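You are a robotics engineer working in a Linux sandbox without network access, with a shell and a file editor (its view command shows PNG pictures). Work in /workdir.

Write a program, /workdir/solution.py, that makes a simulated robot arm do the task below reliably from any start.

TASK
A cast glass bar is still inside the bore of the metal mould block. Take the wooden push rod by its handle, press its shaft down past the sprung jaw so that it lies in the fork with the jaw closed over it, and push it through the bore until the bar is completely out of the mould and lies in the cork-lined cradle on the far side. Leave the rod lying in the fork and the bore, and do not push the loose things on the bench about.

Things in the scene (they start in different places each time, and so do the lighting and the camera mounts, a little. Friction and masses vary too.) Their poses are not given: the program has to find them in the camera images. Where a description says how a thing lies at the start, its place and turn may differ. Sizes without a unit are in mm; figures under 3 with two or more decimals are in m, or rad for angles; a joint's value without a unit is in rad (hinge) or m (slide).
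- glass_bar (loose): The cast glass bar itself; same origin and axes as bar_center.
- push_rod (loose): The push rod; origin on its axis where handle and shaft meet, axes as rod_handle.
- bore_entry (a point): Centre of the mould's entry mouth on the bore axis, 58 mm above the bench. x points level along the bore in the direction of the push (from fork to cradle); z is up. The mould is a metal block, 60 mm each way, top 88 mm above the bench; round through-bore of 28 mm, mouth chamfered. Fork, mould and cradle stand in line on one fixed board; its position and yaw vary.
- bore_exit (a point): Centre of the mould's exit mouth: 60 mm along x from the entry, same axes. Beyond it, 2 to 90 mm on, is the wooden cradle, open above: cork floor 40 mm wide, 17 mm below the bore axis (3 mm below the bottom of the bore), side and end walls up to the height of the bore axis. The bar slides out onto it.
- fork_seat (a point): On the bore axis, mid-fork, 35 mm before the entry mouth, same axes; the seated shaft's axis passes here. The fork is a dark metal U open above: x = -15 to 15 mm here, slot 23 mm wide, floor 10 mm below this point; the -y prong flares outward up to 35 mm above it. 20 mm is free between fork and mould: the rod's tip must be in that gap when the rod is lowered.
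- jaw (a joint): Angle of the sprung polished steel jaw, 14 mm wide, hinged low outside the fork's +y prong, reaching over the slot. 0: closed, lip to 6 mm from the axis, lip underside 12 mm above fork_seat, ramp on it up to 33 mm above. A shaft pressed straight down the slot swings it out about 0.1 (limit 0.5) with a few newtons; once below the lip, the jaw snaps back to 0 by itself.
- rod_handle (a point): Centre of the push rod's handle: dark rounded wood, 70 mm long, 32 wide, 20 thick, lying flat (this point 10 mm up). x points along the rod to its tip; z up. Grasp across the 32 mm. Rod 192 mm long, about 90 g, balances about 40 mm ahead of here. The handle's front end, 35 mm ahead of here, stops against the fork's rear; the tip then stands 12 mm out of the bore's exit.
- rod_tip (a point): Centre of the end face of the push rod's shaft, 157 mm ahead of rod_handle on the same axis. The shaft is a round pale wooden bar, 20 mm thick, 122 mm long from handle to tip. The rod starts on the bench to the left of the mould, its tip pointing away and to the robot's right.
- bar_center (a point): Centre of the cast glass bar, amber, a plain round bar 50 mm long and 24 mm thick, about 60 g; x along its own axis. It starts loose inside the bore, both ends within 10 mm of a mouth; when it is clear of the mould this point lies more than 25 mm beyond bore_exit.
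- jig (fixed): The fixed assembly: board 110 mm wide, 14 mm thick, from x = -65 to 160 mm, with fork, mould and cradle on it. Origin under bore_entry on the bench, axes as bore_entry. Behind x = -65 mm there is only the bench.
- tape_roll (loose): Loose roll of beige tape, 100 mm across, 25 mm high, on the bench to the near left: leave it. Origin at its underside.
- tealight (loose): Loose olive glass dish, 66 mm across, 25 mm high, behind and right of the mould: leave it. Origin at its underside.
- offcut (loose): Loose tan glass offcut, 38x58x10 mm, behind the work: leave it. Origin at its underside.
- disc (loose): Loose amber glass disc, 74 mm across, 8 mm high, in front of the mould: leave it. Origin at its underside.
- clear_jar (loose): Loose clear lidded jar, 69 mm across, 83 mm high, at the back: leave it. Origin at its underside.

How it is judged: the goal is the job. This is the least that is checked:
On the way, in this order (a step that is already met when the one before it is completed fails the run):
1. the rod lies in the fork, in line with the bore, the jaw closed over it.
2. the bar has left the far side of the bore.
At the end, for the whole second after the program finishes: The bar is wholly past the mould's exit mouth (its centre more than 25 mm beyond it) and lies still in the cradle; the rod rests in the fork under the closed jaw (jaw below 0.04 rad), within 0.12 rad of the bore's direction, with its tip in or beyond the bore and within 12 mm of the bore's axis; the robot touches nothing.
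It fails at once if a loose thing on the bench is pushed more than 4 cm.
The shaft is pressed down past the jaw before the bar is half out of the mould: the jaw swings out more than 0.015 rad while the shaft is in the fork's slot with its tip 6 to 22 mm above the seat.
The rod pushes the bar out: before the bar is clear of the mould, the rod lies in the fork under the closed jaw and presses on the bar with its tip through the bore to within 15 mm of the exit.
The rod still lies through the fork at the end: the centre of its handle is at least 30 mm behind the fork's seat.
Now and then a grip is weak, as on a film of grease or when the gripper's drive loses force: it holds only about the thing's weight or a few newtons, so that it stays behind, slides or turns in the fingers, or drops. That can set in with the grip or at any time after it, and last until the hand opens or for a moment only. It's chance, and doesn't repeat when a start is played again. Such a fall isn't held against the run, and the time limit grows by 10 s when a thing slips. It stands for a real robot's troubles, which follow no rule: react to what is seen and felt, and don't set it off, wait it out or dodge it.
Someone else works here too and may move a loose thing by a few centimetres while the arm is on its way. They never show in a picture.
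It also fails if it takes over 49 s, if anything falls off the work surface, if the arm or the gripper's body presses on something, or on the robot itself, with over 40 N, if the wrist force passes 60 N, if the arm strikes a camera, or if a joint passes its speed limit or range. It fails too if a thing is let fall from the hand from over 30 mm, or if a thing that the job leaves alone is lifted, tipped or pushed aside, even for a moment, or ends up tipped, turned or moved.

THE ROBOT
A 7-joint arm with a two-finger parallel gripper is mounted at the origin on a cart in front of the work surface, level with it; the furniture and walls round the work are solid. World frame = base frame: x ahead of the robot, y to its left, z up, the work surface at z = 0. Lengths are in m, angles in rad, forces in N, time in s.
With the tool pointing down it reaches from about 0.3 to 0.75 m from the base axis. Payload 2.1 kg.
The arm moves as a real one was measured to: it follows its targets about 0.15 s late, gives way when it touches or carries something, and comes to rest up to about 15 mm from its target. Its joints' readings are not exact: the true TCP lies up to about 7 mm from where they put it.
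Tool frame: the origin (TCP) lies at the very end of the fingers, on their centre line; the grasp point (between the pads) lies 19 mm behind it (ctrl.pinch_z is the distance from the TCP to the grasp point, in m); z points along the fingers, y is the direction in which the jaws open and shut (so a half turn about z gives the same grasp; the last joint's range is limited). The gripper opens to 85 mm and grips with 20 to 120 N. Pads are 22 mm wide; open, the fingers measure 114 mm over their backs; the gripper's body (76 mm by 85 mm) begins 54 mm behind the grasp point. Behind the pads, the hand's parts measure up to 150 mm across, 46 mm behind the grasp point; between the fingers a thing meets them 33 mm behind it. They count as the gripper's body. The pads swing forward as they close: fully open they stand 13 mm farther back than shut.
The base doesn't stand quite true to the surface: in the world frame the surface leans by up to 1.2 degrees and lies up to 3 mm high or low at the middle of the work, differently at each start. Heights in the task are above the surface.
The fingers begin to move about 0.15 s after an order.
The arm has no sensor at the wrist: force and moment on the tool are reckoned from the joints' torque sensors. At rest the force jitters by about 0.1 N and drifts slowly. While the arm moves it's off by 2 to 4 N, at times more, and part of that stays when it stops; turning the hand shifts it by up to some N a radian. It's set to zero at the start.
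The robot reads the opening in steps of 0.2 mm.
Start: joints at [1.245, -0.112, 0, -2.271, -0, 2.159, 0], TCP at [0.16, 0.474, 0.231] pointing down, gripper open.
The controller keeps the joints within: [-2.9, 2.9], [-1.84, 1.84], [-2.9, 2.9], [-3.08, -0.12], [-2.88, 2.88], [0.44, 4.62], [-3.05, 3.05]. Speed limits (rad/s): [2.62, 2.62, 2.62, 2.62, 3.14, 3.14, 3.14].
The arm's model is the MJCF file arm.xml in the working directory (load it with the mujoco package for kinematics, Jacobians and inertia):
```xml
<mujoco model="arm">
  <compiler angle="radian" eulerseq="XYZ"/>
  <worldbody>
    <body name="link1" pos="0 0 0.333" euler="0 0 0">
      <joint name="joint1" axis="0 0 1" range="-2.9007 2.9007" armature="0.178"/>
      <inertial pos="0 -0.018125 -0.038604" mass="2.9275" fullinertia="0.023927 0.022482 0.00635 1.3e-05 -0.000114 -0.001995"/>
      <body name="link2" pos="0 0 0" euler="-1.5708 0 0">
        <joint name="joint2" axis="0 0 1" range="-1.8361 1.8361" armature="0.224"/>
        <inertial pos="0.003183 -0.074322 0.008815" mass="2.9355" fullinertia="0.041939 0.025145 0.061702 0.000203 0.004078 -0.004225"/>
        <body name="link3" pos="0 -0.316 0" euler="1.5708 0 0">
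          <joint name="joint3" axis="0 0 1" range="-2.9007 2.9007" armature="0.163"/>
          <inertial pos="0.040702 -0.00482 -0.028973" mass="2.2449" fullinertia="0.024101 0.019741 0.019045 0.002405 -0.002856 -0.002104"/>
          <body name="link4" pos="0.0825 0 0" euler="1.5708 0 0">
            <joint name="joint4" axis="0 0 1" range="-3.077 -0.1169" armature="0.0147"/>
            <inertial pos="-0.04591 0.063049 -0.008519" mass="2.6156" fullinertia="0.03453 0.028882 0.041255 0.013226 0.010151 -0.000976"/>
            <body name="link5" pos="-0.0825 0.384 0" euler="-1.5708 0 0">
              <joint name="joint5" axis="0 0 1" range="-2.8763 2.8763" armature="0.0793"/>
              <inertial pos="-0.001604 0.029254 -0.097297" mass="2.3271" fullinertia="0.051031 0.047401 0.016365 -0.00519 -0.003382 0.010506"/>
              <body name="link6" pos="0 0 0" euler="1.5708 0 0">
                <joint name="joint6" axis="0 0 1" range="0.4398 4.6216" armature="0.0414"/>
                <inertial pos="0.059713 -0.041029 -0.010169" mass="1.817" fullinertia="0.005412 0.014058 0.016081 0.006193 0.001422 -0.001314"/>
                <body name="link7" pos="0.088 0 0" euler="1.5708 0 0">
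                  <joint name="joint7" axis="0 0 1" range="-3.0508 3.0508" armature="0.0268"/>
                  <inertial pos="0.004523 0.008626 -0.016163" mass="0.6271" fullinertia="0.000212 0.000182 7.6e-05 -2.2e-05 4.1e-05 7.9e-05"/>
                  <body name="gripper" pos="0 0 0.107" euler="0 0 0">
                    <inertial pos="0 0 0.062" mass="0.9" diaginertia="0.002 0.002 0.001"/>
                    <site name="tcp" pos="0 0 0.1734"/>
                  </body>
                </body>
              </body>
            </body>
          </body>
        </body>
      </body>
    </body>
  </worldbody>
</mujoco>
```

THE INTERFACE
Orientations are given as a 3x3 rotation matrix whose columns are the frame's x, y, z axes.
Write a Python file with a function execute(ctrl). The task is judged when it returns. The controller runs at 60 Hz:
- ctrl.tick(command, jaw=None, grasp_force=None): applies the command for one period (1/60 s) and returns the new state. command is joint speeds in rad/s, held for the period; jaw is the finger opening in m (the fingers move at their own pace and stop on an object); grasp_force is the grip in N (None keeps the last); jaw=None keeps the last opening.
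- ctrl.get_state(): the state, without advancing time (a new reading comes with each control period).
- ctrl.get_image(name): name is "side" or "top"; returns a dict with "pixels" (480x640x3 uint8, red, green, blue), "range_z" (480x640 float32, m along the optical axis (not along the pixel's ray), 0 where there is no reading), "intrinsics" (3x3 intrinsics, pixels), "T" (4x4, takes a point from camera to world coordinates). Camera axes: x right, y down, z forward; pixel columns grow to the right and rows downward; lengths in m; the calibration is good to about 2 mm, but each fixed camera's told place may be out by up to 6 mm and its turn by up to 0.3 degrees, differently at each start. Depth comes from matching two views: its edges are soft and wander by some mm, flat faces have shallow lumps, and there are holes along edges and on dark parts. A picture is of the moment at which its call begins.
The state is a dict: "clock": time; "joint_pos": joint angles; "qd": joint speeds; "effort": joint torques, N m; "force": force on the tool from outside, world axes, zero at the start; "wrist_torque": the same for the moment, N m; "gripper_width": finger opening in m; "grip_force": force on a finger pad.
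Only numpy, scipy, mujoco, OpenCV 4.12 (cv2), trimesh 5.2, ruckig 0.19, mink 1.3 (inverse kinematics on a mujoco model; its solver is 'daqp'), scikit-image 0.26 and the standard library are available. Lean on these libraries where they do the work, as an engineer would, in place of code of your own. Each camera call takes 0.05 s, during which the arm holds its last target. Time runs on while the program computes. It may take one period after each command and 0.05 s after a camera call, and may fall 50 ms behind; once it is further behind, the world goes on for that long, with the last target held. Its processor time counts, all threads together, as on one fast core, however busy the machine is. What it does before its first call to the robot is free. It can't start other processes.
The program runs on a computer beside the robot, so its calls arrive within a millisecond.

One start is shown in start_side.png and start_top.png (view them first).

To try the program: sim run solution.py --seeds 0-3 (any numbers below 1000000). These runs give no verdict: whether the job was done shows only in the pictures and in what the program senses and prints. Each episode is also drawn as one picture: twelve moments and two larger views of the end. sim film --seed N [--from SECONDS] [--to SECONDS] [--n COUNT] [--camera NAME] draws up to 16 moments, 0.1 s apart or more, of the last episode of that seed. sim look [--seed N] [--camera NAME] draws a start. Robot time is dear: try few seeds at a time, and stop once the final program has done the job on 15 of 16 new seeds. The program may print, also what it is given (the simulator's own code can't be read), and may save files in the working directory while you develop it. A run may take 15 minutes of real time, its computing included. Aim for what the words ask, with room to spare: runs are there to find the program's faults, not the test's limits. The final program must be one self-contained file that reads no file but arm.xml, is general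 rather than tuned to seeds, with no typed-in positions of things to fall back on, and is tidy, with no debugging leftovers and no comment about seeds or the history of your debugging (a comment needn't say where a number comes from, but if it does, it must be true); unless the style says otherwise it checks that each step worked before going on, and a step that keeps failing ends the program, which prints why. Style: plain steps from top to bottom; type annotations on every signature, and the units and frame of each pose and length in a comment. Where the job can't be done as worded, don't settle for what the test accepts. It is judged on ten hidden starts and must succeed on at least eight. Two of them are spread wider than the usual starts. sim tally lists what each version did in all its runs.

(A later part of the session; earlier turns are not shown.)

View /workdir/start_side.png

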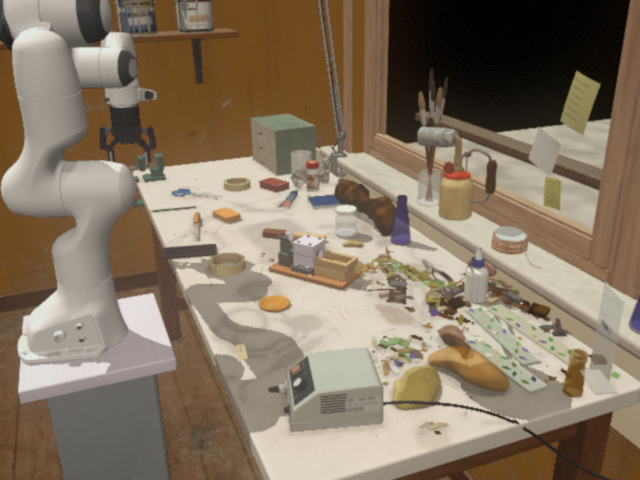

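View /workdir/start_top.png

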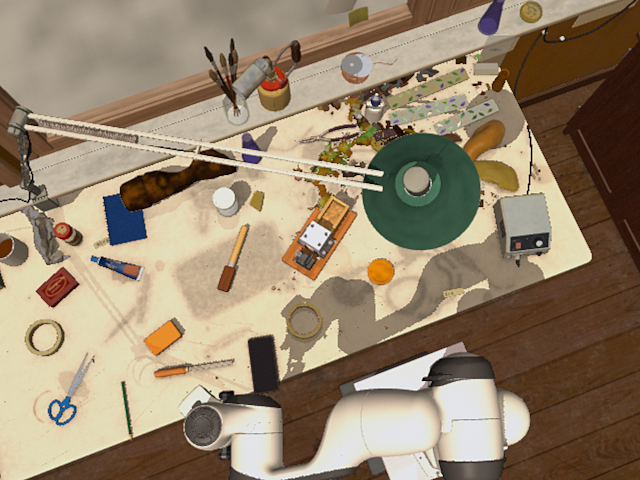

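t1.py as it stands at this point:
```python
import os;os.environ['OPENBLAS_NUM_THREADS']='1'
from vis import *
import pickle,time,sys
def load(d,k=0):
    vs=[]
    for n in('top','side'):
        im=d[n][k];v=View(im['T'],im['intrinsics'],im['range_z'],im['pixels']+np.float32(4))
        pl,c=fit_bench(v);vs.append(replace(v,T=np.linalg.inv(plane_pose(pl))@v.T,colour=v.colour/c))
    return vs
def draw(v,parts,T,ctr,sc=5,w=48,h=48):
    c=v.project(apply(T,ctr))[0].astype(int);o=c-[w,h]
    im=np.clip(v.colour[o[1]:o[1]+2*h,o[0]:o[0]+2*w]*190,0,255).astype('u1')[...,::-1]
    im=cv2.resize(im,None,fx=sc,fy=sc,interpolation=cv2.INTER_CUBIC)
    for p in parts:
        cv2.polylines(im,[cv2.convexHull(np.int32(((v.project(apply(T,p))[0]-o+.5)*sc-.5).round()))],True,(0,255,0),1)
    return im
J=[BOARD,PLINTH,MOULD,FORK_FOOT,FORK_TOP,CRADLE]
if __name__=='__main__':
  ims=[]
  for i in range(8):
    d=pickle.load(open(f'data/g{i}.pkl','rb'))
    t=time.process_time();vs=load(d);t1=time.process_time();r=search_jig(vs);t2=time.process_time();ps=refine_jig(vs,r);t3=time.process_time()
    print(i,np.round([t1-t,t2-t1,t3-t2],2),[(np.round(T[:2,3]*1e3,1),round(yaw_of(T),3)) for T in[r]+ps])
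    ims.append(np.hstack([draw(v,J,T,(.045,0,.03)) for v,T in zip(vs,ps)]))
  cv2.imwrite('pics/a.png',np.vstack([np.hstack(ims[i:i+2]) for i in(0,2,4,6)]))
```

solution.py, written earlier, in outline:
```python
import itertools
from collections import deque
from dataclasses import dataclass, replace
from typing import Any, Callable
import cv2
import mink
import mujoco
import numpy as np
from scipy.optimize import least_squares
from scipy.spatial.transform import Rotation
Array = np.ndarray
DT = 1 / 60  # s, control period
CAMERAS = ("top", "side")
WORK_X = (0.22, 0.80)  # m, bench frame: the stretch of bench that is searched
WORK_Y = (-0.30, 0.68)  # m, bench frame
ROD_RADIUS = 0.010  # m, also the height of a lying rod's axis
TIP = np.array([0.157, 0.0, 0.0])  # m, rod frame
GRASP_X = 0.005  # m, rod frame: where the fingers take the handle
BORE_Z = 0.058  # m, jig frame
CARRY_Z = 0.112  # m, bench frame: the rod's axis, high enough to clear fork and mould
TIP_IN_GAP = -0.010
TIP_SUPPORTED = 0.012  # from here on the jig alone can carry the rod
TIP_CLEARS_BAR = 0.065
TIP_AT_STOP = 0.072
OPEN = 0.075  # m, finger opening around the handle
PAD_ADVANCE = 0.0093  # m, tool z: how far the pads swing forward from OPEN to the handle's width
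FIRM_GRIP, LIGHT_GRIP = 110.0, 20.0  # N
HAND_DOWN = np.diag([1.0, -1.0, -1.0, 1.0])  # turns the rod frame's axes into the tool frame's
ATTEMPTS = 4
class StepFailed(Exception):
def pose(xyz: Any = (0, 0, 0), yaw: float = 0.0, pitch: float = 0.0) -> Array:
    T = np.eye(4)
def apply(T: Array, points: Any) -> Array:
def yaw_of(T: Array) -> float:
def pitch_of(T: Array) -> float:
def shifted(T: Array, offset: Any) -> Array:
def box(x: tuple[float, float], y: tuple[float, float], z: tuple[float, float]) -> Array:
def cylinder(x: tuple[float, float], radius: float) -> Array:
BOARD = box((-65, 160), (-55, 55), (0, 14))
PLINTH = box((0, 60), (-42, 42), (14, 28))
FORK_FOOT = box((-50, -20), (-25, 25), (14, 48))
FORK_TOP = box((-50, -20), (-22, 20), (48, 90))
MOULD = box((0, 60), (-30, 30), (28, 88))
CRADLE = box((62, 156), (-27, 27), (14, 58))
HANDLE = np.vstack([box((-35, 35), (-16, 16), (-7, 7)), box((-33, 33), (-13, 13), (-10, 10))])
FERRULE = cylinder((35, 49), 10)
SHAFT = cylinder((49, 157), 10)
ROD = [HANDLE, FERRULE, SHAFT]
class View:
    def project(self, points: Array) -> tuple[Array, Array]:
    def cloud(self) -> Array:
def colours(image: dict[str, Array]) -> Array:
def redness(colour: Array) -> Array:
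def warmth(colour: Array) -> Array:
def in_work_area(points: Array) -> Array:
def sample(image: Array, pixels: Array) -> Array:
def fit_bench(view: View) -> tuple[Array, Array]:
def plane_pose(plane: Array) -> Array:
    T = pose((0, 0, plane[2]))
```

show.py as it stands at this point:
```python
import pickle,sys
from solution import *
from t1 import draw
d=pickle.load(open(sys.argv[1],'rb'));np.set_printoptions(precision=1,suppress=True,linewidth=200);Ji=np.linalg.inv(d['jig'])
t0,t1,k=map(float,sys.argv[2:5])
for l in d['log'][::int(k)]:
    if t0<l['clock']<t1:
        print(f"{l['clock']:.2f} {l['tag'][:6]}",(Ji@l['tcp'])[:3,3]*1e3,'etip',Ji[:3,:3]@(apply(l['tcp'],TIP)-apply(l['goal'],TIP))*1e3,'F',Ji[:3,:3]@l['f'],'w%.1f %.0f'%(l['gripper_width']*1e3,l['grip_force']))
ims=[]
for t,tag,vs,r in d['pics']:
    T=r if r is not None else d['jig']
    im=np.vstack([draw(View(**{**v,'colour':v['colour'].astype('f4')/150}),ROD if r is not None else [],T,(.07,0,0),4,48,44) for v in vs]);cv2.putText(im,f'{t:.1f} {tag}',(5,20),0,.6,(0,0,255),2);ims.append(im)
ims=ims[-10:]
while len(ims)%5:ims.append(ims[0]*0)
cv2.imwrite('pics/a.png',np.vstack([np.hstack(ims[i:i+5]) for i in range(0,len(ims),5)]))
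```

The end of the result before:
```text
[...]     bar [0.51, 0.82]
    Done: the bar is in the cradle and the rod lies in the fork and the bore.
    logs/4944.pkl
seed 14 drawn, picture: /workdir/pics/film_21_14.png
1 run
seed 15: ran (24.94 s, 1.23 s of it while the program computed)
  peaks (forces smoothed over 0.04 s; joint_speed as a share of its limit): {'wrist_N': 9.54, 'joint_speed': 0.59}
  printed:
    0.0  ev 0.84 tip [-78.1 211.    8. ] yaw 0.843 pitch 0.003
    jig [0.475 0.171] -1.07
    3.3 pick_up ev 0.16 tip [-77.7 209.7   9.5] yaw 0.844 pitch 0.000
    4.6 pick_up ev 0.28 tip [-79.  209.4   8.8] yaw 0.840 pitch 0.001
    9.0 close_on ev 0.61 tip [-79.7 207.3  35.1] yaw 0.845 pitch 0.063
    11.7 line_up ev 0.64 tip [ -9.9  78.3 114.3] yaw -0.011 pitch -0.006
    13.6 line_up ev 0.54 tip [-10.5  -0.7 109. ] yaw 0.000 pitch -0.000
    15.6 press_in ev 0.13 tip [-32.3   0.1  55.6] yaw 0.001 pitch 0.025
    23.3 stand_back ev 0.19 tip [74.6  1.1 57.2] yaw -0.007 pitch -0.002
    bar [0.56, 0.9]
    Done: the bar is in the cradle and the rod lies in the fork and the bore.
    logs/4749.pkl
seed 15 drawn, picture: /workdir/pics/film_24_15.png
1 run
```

```bash
cd /workdir; sed -i 's/^ims=ims\[-10:\]/ims=ims[int(sys.argv[5]):][:10] if len(sys.argv)>5 else ims[-10:]/' show.py; python show.py logs/5851.pkl 15.2 21.5 8 5; cp pics/a.png pics/b.png; python show.py logs/4749.pkl 15 20 10
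```

View /workdir/pics/b.png

View /workdir/pics/a.png

```text
15.29 press_ [-160.2   -0.8  101. ] etip [ 0.  -1.6  2.5] F [-0.3  0.4  0.1] w29.6 110
15.43 press_ [-160.2   -0.8   99.3] etip [-0.  -1.6  4.6] F [0.2 0.1 1.7] w29.6 110
15.56 press_ [-160.1   -0.3   92.8] etip [ 0.  -1.1  2. ] F [-0.4 -2.2  1.2] w31.9 10
15.69 press_ [-160.     0.4   87.8] etip [ 0.2 -0.5  0.9] F [-0.2 -1.7  1.3] w31.9 10
15.82 press_ [-160.1    0.9   86. ] etip [0.1 0.1 3. ] F [ 0.2 -0.5  1.9] w31.9 8
15.96 press_ [-160.1    1.    81.8] etip [0.1 0.1 2.7] F [-1.2 -1.4  2.3] w32.0 6
16.09 press_ [-160.     1.3   76.3] etip [0.2 0.4 1.2] F [ 0.9 -1.8  1.2] w32.0 1
16.23 press_ [-160.     1.8   73.6] etip [0.2 0.9 2.4] F [ 0.4 -1.4  2.7] w32.0 0
16.36 press_ [-159.9    1.7   70.7] etip [0.2 0.8 3.4] F [ 0.3 -1.9  3.3] w32.0 0
16.49 press_ [-160.     1.1   65.1] etip [0.2 0.2 1.8] F [-0.2 -0.   3.4] w32.0 0
16.62 press_ [-159.9    1.4   61.1] etip [0.3 0.4 1.7] F [ 0.3 -0.1  3.1] w32.0 0
16.76 press_ [-159.9    1.1   58. ] etip [0.2 0.2 2.5] F [0.7 0.3 3.7] w32.0 0
16.89 press_ [-160.1    0.7   53.5] etip [ 0.1 -0.2  2. ] F [-0.5 -0.6  3.3] w32.0 0
17.02 press_ [-160.1    0.9   49.4] etip [ 0.1 -0.1 -1.1] F [ 1.2 -0.5  3.3] w32.0 0
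17.16 press_ [-159.9    1.3   49. ] etip [ 0.2  0.4 -1.5] F [ 0.6 -0.4  2.9] w32.0 0
17.39 push_h [-159.8    1.5   49.1] etip [-4.2  0.6 -1.4] F [-0.6 -0.4  3.1] w32.0 0
17.52 push_h [-154.2    1.5   49.7] etip [-4.   0.6 -0.8] F [-1.2 -0.8  4.2] w32.0 0
17.66 push_h [-145.9    1.4   50.6] etip [-0.9  0.3 -0. ] F [ 0.8 -1.8  2.9] w31.9 0
17.79 push_h [-143.7    1.6   51. ] etip [-4.1  0.8  0.5] F [ 0.1 -1.7  2.6] w31.9 0
17.93 push_h [-137.6    1.4   51.6] etip [-3.2  0.4  1.1] F [-1.6 -1.6  4. ] w31.9 0
18.06 push_h [-130.3    1.2   52. ] etip [-1.2  0.2  1.3] F [-0.7 -2.3  3.6] w31.9 0
18.19 push_h [-127.6    2.2   51.4] etip [-3.8  1.4  0.6] F [-0.6 -2.   3.6] w31.9 0
18.32 push_h [-121.2    2.1   51.1] etip [-2.7  1.1  0.2] F [-1.9 -1.3  2.6] w31.9 0
18.46 push_h [-114.9    1.7   51.4] etip [-1.7  0.7  0.4] F [-0.3 -1.3  2.6] w31.9 0
18.59 push_h [-111.7    1.6   51.1] etip [-3.8  0.7  0.1] F [-1.  -1.8  2.9] w31.9 0
18.73 push_h [-105.3    1.3   51.1] etip [-2.7  0.3 -0. ] F [ 0.7 -1.   2.5] w31.9 0
18.86 push_h [-99.5   1.1  51.1] etip [-2.2  0.  -0.1] F [-0.7 -1.3  3.7] w31.9 0
18.99 push_h [-95.8   1.3  51. ] etip [-3.8  0.3 -0.3] F [-0.8 -1.6  2.7] w31.9 0
19.12 push_h [-89.5   1.   51.1] etip [-0.7 -0.1 -0.2] F [ 0.8 -1.9  2.1] w31.9 0
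19.26 push_h [-87.2   0.9  50.8] etip [-0.4 -0.2 -0.5] F [ 0.1 -1.5  2.7] w31.9 0
19.39 push_h [-87.    1.2  50.9] etip [-2.2  0.2 -0.5] F [-0.6 -1.3  2.4] w31.9 0
19.52 push_h [-85.1   1.3  51.3] etip [-2.2  0.3 -0.1] F [-0.6 -0.1  3.4] w31.9 0
19.66 push_h [-82.    0.8  51. ] etip [-1.1 -0.2 -0.4] F [-0.7 -0.3  2.8] w31.9 0
19.79 push_h [-80.7   1.2  51. ] etip [-1.8  0.2 -0.5] F [-0.7 -0.5  3.1] w31.7 0
19.93 push_h [-78.8   1.2  51.1] etip [-1.8  0.1 -0.3] F [-0.6 -1.5  3.9] w31.7 0
20.06 push_h [-76.    0.9  51.2] etip [-1.  -0.2 -0.4] F [-1.  -0.5  2.8] w31.7 0
20.19 push_h [-74.7   1.1  51.2] etip [-0.7  0.  -0.3] F [ 0.  -1.2  3.2] w31.7 0
20.32 let_go [-74.1   1.1  51.1] etip [-0.  -0.  -0.5] F [-0.  -0.9  2.9] w31.7 0
20.46 let_go [-74.    1.   51.1] etip [ 0.   0.  -0.5] F [-0.  -0.7  3.3] w42.6 0
20.59 let_go [-73.9   1.   51.1] etip [ 0.1  0.1 -0.4] F [ 0.3 -0.6  3. ] w62.2 0
20.73 let_go [-73.9   1.   51.1] etip [ 0.2  0.2 -0.3] F [ 0.6 -0.9  3.2] w74.9 0
20.86 let_go [-73.8   0.9  51.1] etip [ 0.2  0.2 -0.3] F [-0.2 -0.   0.1] w75.0 0
20.99 let_go [-73.8   1.   51.1] etip [ 0.3  0.3 -2.6] F [-0.3 -0.1  0.1] w75.0 0
21.12 let_go [-73.3   2.7  53.1] etip [ 0.7  2.1 -9.2] F [-0.6 -0.4 -0.2] w75.0 0
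21.26 let_go [-72.8   5.2  64.1] etip [  1.2   4.7 -13.1] F [-1.  -0.1 -1.2] w75.0 0
21.39 let_go [-73.7   3.6  85.3] etip [ 0.3  3.3 -9.6] F [-1.7 -0.4  0.5] w75.0 0
15.07 press_ [-160.3    3.7   65.3] etip [-0.1 -0.2  1.5] F [ 0.6 -1.  -0. ] w29.3 113
15.24 press_ [-160.4    3.9   60.9] etip [-0.2  0.   2. ] F [-0.1 -1.1 -1.1] w29.3 113
15.41 press_ [-160.3    4.3   56.1] etip [-0.1  0.6  0.7] F [0.4 0.3 0.3] w29.3 113
15.57 press_ [-160.4    4.2   53.9] etip [-0.2  0.5 -1.6] F [-0.  -0.4  0.8] w29.3 113
15.84 push_h [-159.6    4.7   54. ] etip [-4.7  0.6 -1.4] F [-0.1 -0.2 -0.1] w29.3 113
16.01 push_h [-150.2    6.1   54.1] etip [-2.   0.2 -0.7] F [-0.3 -0.9  1.2] w31.6 19
16.18 push_h [-143.9    5.7   53.5] etip [-2.3  0.4 -1.2] F [-0.6 -0.8 -0.4] w31.6 19
16.34 push_h [-136.9    5.1   54.3] etip [-2.   0.2 -0.5] F [-0.5 -0.7 -0.4] w31.7 16
16.51 push_h [-130.3    4.    55.4] etip [-2.  -0.4  0.5] F [-0.7 -2.2 -1.1] w31.7 12
16.68 push_h [-124.4    3.9   55.1] etip [-2.7 -0.2  0.1] F [ 0.3 -0.9  0.6] w31.9 9
16.84 push_h [-116.9    4.2   55.2] etip [-1.8  0.3  0.1] F [ 0.6 -0.5  0.4] w31.9 5
17.01 push_h [-111.4    3.8   55.4] etip [-2.9 -0.   0.2] F [ 0.5 -1.1  0.3] w32.0 2
17.18 push_h [-103.7    4.    55.5] etip [-1.9  0.2  0.3] F [-0.1 -0.1 -1.2] w32.0 1
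17.34 push_h [-98.1   3.9  55.5] etip [-2.8  0.2  0.3] F [-0.5 -0.9 -1.7] w32.0 1
17.51 push_h [-90.9   3.9  55.5] etip [-2.3  0.1  0.3] F [ 0.4 -1.2 -0.3] w32.0 1
17.68 push_h [-84.5   4.   55.5] etip [-2.5  0.2  0.3] F [-1.2 -0.6 -0.6] w32.0 1
17.84 push_h [-77.9   3.9  55.5] etip [-2.6  0.1  0.3] F [-1.4 -0.5 -0. ] w32.0 1
18.01 push_h [-72.7   3.9  55.6] etip [-4.   0.3  0.3] F [-3.1 -0.8  0.6] w32.0 1
18.18 push_h [-65.    3.8  55.7] etip [-1.7  0.1  0.4] F [-2.  -1.5  2.3] w32.0 1
18.34 push_h [-61.5   3.8  55.8] etip [-0.6  0.1  0.5] F [ 0.5 -0.3  0.8] w32.0 1
18.51 push_h [-60.5   3.8  55.8] etip [-2.1  0.2  0.5] F [-2.1 -0.7  1.1] w32.0 1
18.68 push_h [-57.2   3.7  55.9] etip [-1.3  0.   0.6] F [-2.1 -0.9 -0.3] w32.0 1
18.84 push_h [-55.5   3.7  55.9] etip [-2.  -0.1  0.5] F [-4.  -0.5  0.3] w32.0 2
19.01 push_h [-55.2   3.7  55.9] etip [-4.1 -0.2  0.2] F [-7.5 -1.2  0.9] w32.0 4
19.18 push_h [-55.4   3.8  55.9] etip [-0.2 -0.1 -0.3] F [-3.7 -1.2  0.7] w32.0 2
19.34 let_go [-55.4   3.8  55.9] etip [-0.2 -0.1 -0.3] F [-3.8 -1.4  0.4] w32.0 2
19.51 let_go [-55.4   4.7  56.3] etip [-0.2  0.8  0. ] F [-2.   0.8  0.2] w42.9 0
19.68 let_go [-53.8   3.7  55.7] etip [ 1.4 -0.3 -0.5] F [-0.1 -0.9 -0.2] w67.2 0
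19.84 let_go [-53.8   3.7  55.7] etip [ 1.3 -0.3 -0.5] F [-0.5 -0.5  0.1] w75.0 0
```

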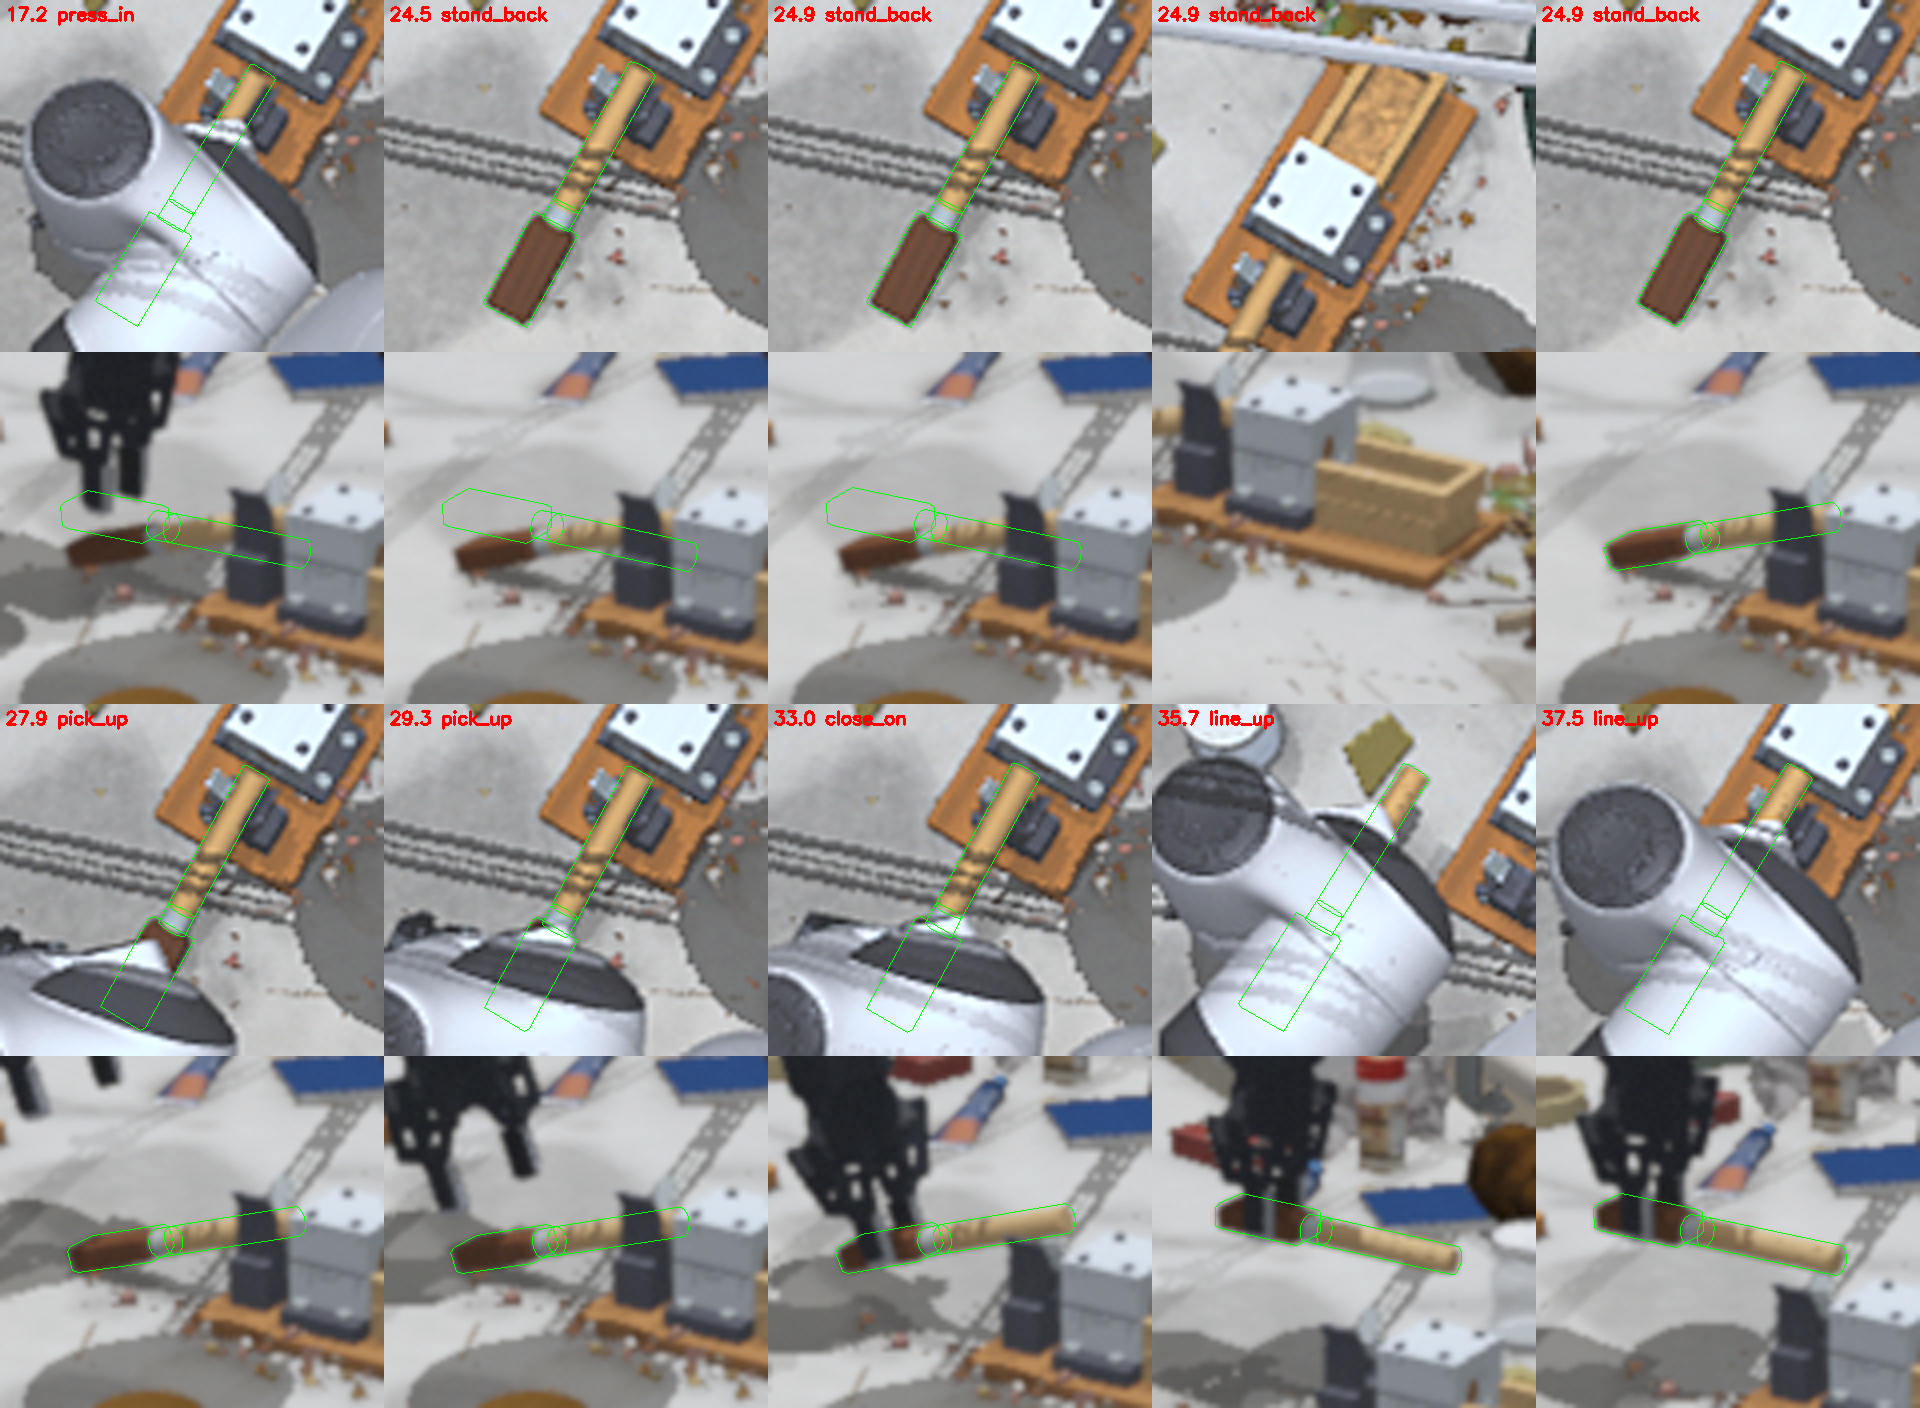

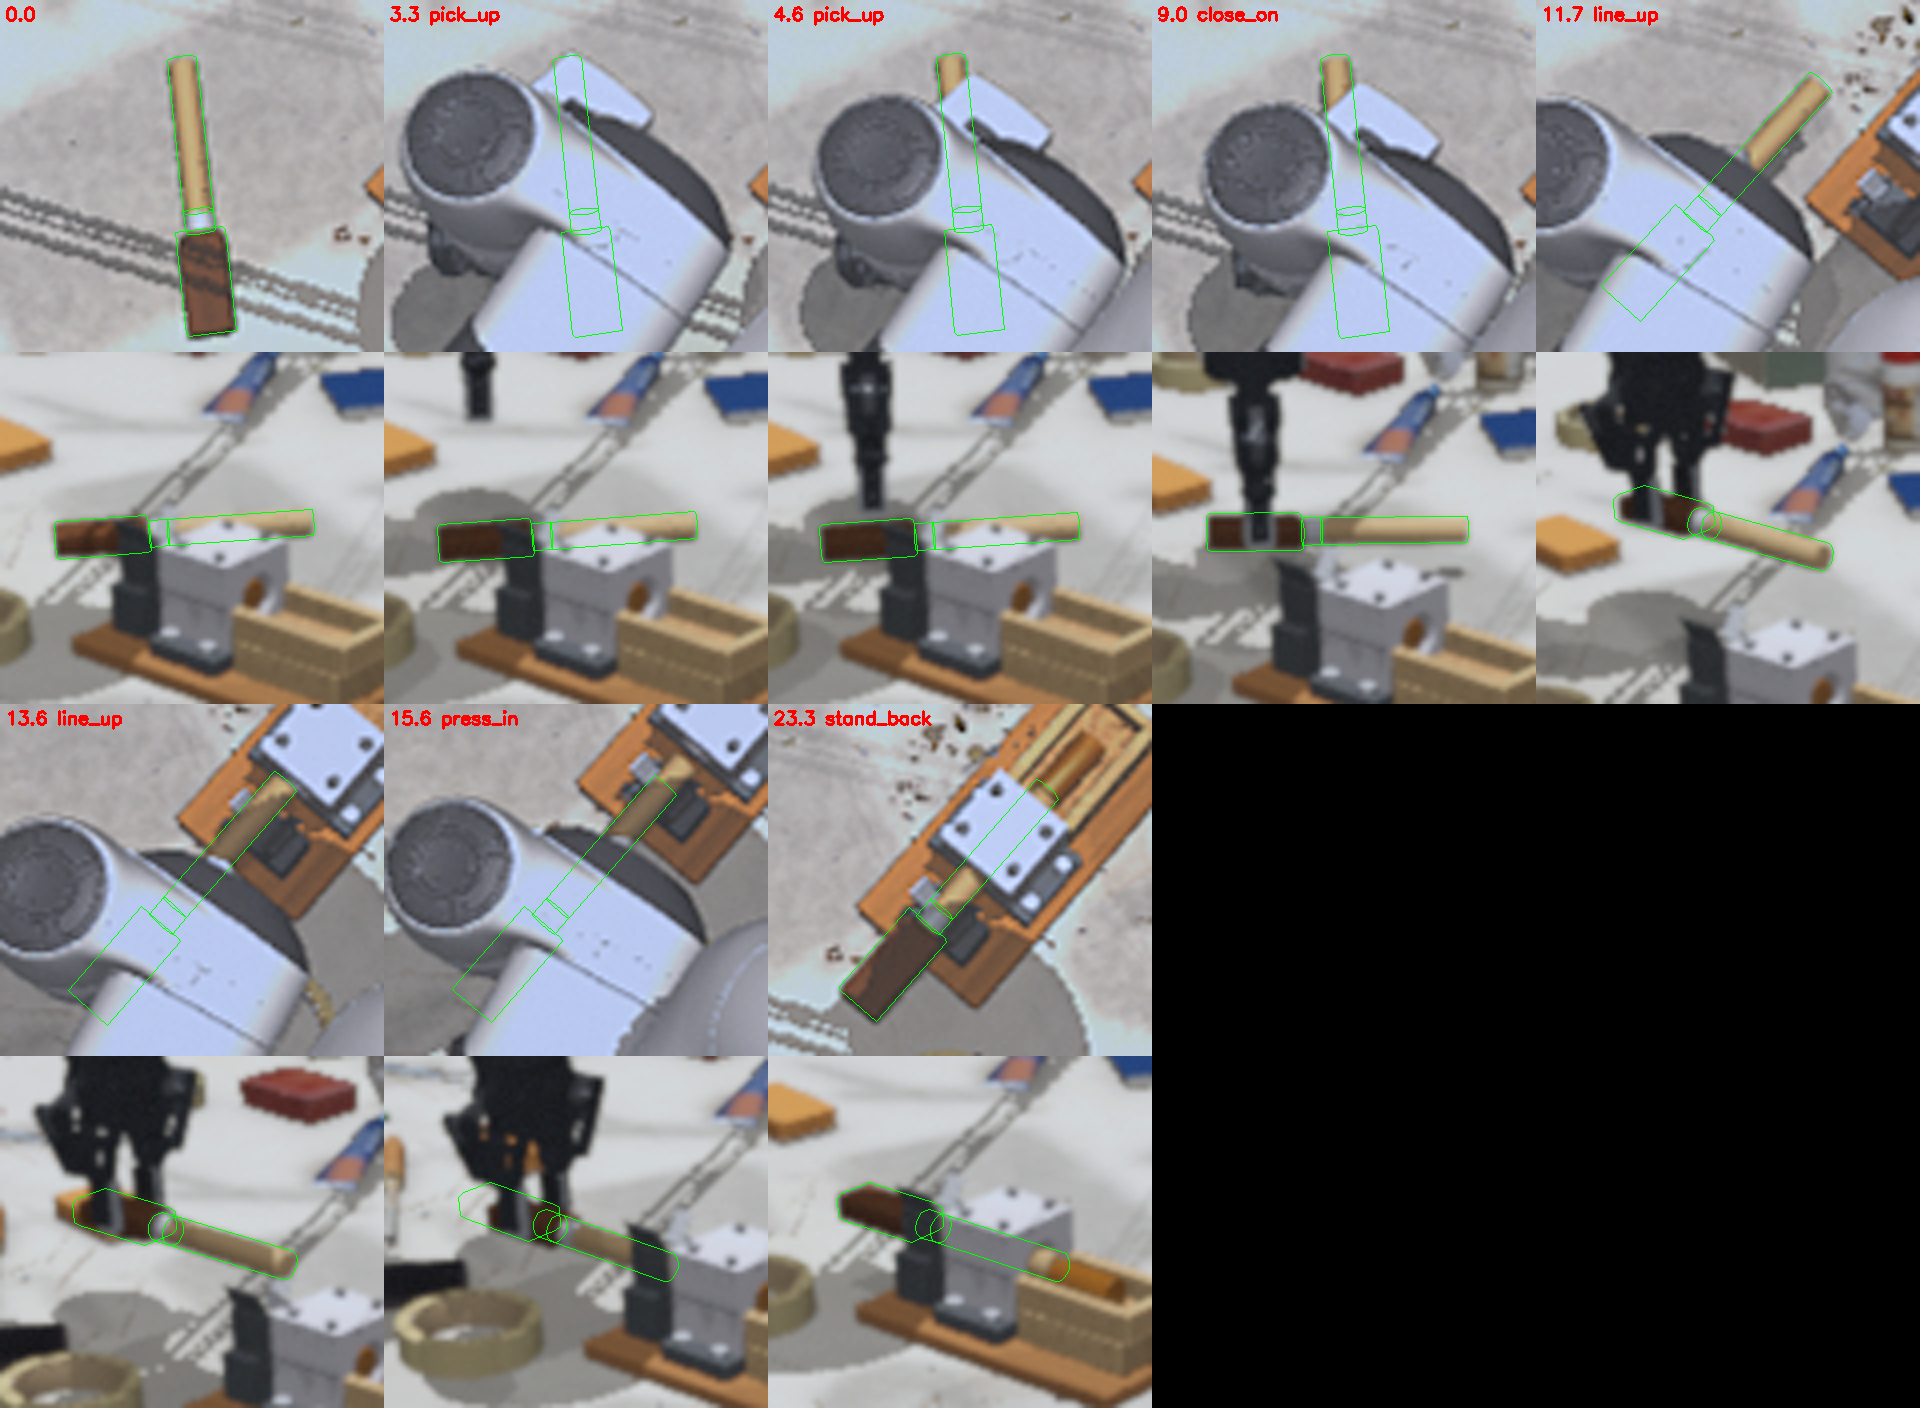

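```bash
cd /workdir; cat > t7.py <<'E'
from solution import *
import solution as S
import pickle,glob
from t1 import draw
ims=[]
for f in sorted(glob.glob('logs/*')):
    d=pickle.load(open(f,'rb'));sc=(apply(d['jig'],FORK_TOP),apply(d['jig'],MOULD));mk=lambda vs:[View(**{**v,'colour':v['colour'].astype('f4')/150}) for v in vs]
    bd=[];_,_,v0,r0=[p for p in d['pics'] if p[3] is not None][0]
    for v in mk(v0):
        b=v.colour.copy();o=cv2.convexHull(np.int32(v.project(apply(r0,np.vstack(ROD)))[0].round()));cv2.fillConvexPoly(b,o,(1,1,1));cv2.polylines(b,[o],True,(1,1,1),6);bd.append(b)
    tcp=lambda t:[l for l in d['log'] if l['clock']<=t+1e-6][-1]['tcp']
    for t,tag,vs,r in d['pics']:
        if tag=='line_up' and r is not None:held=np.linalg.inv(tcp(t))@r
        if tag[:3]!='pre': continue
        vs=mk(vs);o=[];e0=tcp(t)@held
        ps=np.linspace(-.4,.16,15);ev=rod_evidence(vs,np.array([e0@pose(pitch=p) for p in ps]),sc)
        for scr in(sc,sc[1:]+(apply(d['jig'],box((-50,-20),(-22,-12),(48,93))),)):
          for p in(0,-.16):
            T=refine_rod(vs,bd,e0@pose(pitch=p),(.003,.001,.001,.001,.02),scr);D=np.linalg.inv(e0)@T;e=(apply(D,TIP)-TIP)*1e3
            o.append('(%4.1f %4.1f %.3f)'%(e[0],e[2],pitch_of(D)))
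        print(f,round(t),*o,(ev*100).round().astype(int));ims.append(np.vstack([draw(v,ROD,e0,(.07,0,0),4,48,44) for v in vs]))
while len(ims)%5:ims.append(ims[0]*0)
cv2.imwrite('pics/a.png',np.vstack([np.hstack(ims[i:i+5]) for i in range(0,len(ims),5)]))
E
python t7.py;python show.py logs/4944.pkl 28.5 35 8; python t7.py >/dev/null
```

View /workdir/pics/a.png

```text
logs/4749.pkl 16 ( 3.9  0.9 -0.003) ( 4.6  2.6 -0.013) ( 4.8  1.3 -0.003) ( 5.4  3.2 -0.014) [-13 -16  -9  -2  11  14  23  29  13  13  13   7   9   3  -2]
logs/4944.pkl 30 ( 1.2  1.2 -0.014) ( 1.1  6.4 -0.056) ( 2.2  1.7 -0.013) ( 2.4  6.5 -0.051) [-11  -8  -9   6   8   8  23  29  32  32  22  20  20  12  16]
logs/4944.pkl 31 ( 1.5 -1.1 0.004) ( 1.3  0.6 -0.009) ( 2.3 -0.5 0.003) ( 2.2  1.4 -0.010) [ -6 -16  -9  -4   6   8  17  29  32  38  14  14  12  12   0]
logs/4944.pkl 32 ( 1.3  0.6 -0.007) ( 1.3  3.7 -0.030) ( 2.4  1.3 -0.007) ( 2.6  4.0 -0.027) [ -5 -15 -12   5  10  13  25  28  30  10  10  10  10  11   5]
logs/5763.pkl 34 ( 3.2 -0.2 0.001) ( 3.2  1.7 -0.013) ( 3.8  0.2 0.001) ( 3.9  2.0 -0.012) [-18 -12  -5  -6  -4   2  14  14  10  10  10  10  10 -10 -16]
logs/5851.pkl 17 ( 0.1  0.1 0.000) (-1.6 25.1 -0.160) ( 0.1 -0.7 0.005) (-1.4 23.0 -0.147) [-33 -33 -26 -23 -21 -21 -21 -23 -23 -23 -23 -17 -11  -8  -5]
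logs/5851.pkl 40 ( 0.9 -0.0 -0.001) ( 1.0  0.7 -0.006) ( 1.7  0.5 -0.001) ( 1.9  1.2 -0.006) [-12 -12  -2   2   5   5  11  23  29  29  29  29  13   1   1]
28.57 press_ [-159.3    1.4   91.4] etip [0.2 0.4 3. ] F [-1.1 -0.2  1.4] w29.3 108
28.70 press_ [-159.5    1.5   86.6] etip [-0.   0.5  2.1] F [ 0.5 -0.5  1. ] w29.3 108
28.83 press_ [-159.5    1.5   82. ] etip [-0.   0.4  1.5] F [ 1.4 -0.6 -0.4] w29.3 108
28.97 press_ [-159.4    1.4   78.8] etip [0.1 0.3 2.2] F [ 0.3 -0.1  0.8] w29.3 108
29.10 press_ [-159.5    0.8   75.3] etip [ 0.  -0.3  2.8] F [ 0.4 -0.8  1.9] w29.3 108
29.23 press_ [-159.7    1.2   71. ] etip [-0.2  0.2  2.4] F [ 0.4 -0.1  1.8] w29.3 108
29.37 press_ [-159.6    0.7   66.1] etip [-0.1 -0.3  1.4] F [ 0.4 -0.2  0.9] w29.3 108
29.50 press_ [-159.6    0.8   62.3] etip [-0.1 -0.3  1.6] F [-0.3 -1.7  1.9] w29.3 108
29.63 press_ [-159.7    1.4   59. ] etip [-0.2  0.5  2.3] F [ 0.2 -0.4  1.8] w29.3 108
29.77 press_ [-159.6    1.    55.3] etip [-0.1  0.  -1.5] F [-0.8 -0.9  1.2] w29.3 108
30.00 press_ [-159.6    1.6   55.2] etip [-0.1  0.6 -1.6] F [ 0.2 -0.2 -0.2] w29.3 108
30.13 press_ [-159.5    1.6   55.2] etip [-0.1  0.6 -1.1] F [ 0.  -0.3 -0.1] w29.3 108
30.27 press_ [-158.     3.4   56.9] etip [ 1.3  1.  -0.8] F [-0.7 -0.7 -2. ] w29.3 108
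30.40 press_ [-155.7    4.6   61.4] etip [3.7 1.9 0.1] F [-0.1 -1.4 -1.2] w29.3 108
30.53 press_ [-159.     3.6   61.3] etip [ 0.5  1.9 -0.1] F [-0.  -0.1 -0.9] w29.3 108
30.67 press_ [-159.6    3.4   61.2] etip [-0.1  1.9  0.6] F [ 0.1 -0.  -0. ] w29.3 108
30.80 press_ [-159.6    3.2   61.1] etip [-0.1  1.8  2.3] F [ 0.4  0.9 -0.1] w29.3 108
30.93 press_ [-159.5    2.6   60.8] etip [-0.1  1.3  1.9] F [-0.   0.5  1. ] w29.3 108
31.17 press_ [-158.7    1.7   60.5] etip [0.8 0.7 1.5] F [ 0.2 -0.6  0.2] w29.3 108
31.30 press_ [-159.4    1.3   60.2] etip [0.3 0.7 0.5] F [ 1.3 -0.8 -0.5] w29.3 108
31.43 press_ [-161.3   -1.5   56.3] etip [-1.7 -0.7  1.4] F [-0.3  1.8 -1.6] w29.3 109
31.57 press_ [-161.8   -1.    54.2] etip [-2.2 -0.4  0.4] F [-3.1  0.8 -1.1] w29.3 108
31.70 press_ [-157.9   -0.    55. ] etip [ 1.7 -0.7  1.4] F [-0.3  1.3 -1.8] w29.3 108
31.83 press_ [-158.4   -0.    54.7] etip [ 1.2 -0.5 -1.7] F [-0.4  0.5 -0.3] w29.3 108
31.97 press_ [-158.3    0.5   55. ] etip [ 1.2  0.  -4. ] F [-0.7 -0.5 -1.1] w29.3 108
32.10 press_ [-158.3    2.    56.5] etip [ 1.3  1.4 -2.4] F [ 0.2 -1.4 -0.6] w29.3 108
32.33 push_h [-159.1    2.6   57.2] etip [-1.5  1.8 -1.7] F [ 0.3 -2.4 -0.8] w29.3 108
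32.47 push_h [-157.9    2.5   57.4] etip [-5.6  1.4 -1.5] F [-1.3 -1.9 -1.8] w29.3 108
32.60 push_h [-149.8    1.9   58.3] etip [-2.8 -1.1 -0.5] F [-1.  -1.7 -1.1] w29.3 108
32.73 push_h [-144.5    1.5   59.1] etip [-2.7 -0.8  0.3] F [ 0.4 -0.2 -1.4] w29.3 108
32.87 push_h [-140.6    1.2   59.3] etip [-4.1 -0.6  0.5] F [-1.  -1.  -2.6] w29.3 108
33.00 push_h [-133.2    1.2   60. ] etip [-2.1 -0.4  1.3] F [ 0.   0.4 -2.8] w29.3 108
33.13 push_h [-129.2    1.    60.4] etip [-3.3 -0.2  1.5] F [-0.4  0.5 -3.8] w29.3 108
33.27 push_h [-124.2    0.9   60.9] etip [-3.6 -0.1  2.3] F [-2.5  1.7 -4.4] w29.3 108
33.40 push_h [-118.1    1.    60.7] etip [-2.8  0.1  2.5] F [-1.4  0.8 -4.3] w29.3 108
33.53 push_h [-112.9    1.3   59.5] etip [-2.8  0.1  1.3] F [-0.7 -0.1 -2. ] w29.3 108
33.67 push_h [-106.5    1.4   59.4] etip [-1.7  0.1  1.2] F [-0.6  1.  -1.9] w29.3 108
33.80 push_h [-102.1    1.5   59.2] etip [-2.6  0.4  1.1] F [-1.8  0.7 -1.1] w29.3 108
33.93 push_h [-96.8   1.6  59. ] etip [-2.6  0.4  0.9] F [-1.5  0.2 -0.9] w29.3 108
34.07 push_h [-91.    1.7  58.8] etip [-2.   0.6  0.7] F [-0.7  1.2  1.6] w29.3 108
34.20 push_h [-86.7   1.8  58.5] etip [-1.8  0.7  0.3] F [-1.7  1.5 -0.9] w29.3 108
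34.33 push_h [-83.1   1.9  58.3] etip [-0.2  0.8  0.1] F [-0.9  1.9 -0.7] w29.3 108
34.47 push_h [-82.7   1.9  58.3] etip [-1.7  0.8  0. ] F [-1.1  2.7 -0.4] w29.3 108
34.60 push_h [-80.6   1.9  58.4] etip [-1.6  0.8  0.1] F [-0.6  2.4 -1.5] w29.3 108
34.73 push_h [-78.5   2.   58.3] etip [-1.5  0.9 -0. ] F [-1.2  2.7 -1.3] w29.3 108
34.87 push_h [-78.3   1.9  58.3] etip [-3.3  0.9 -0.2] F [-2.7  3.1 -1. ] w29.3 108
```

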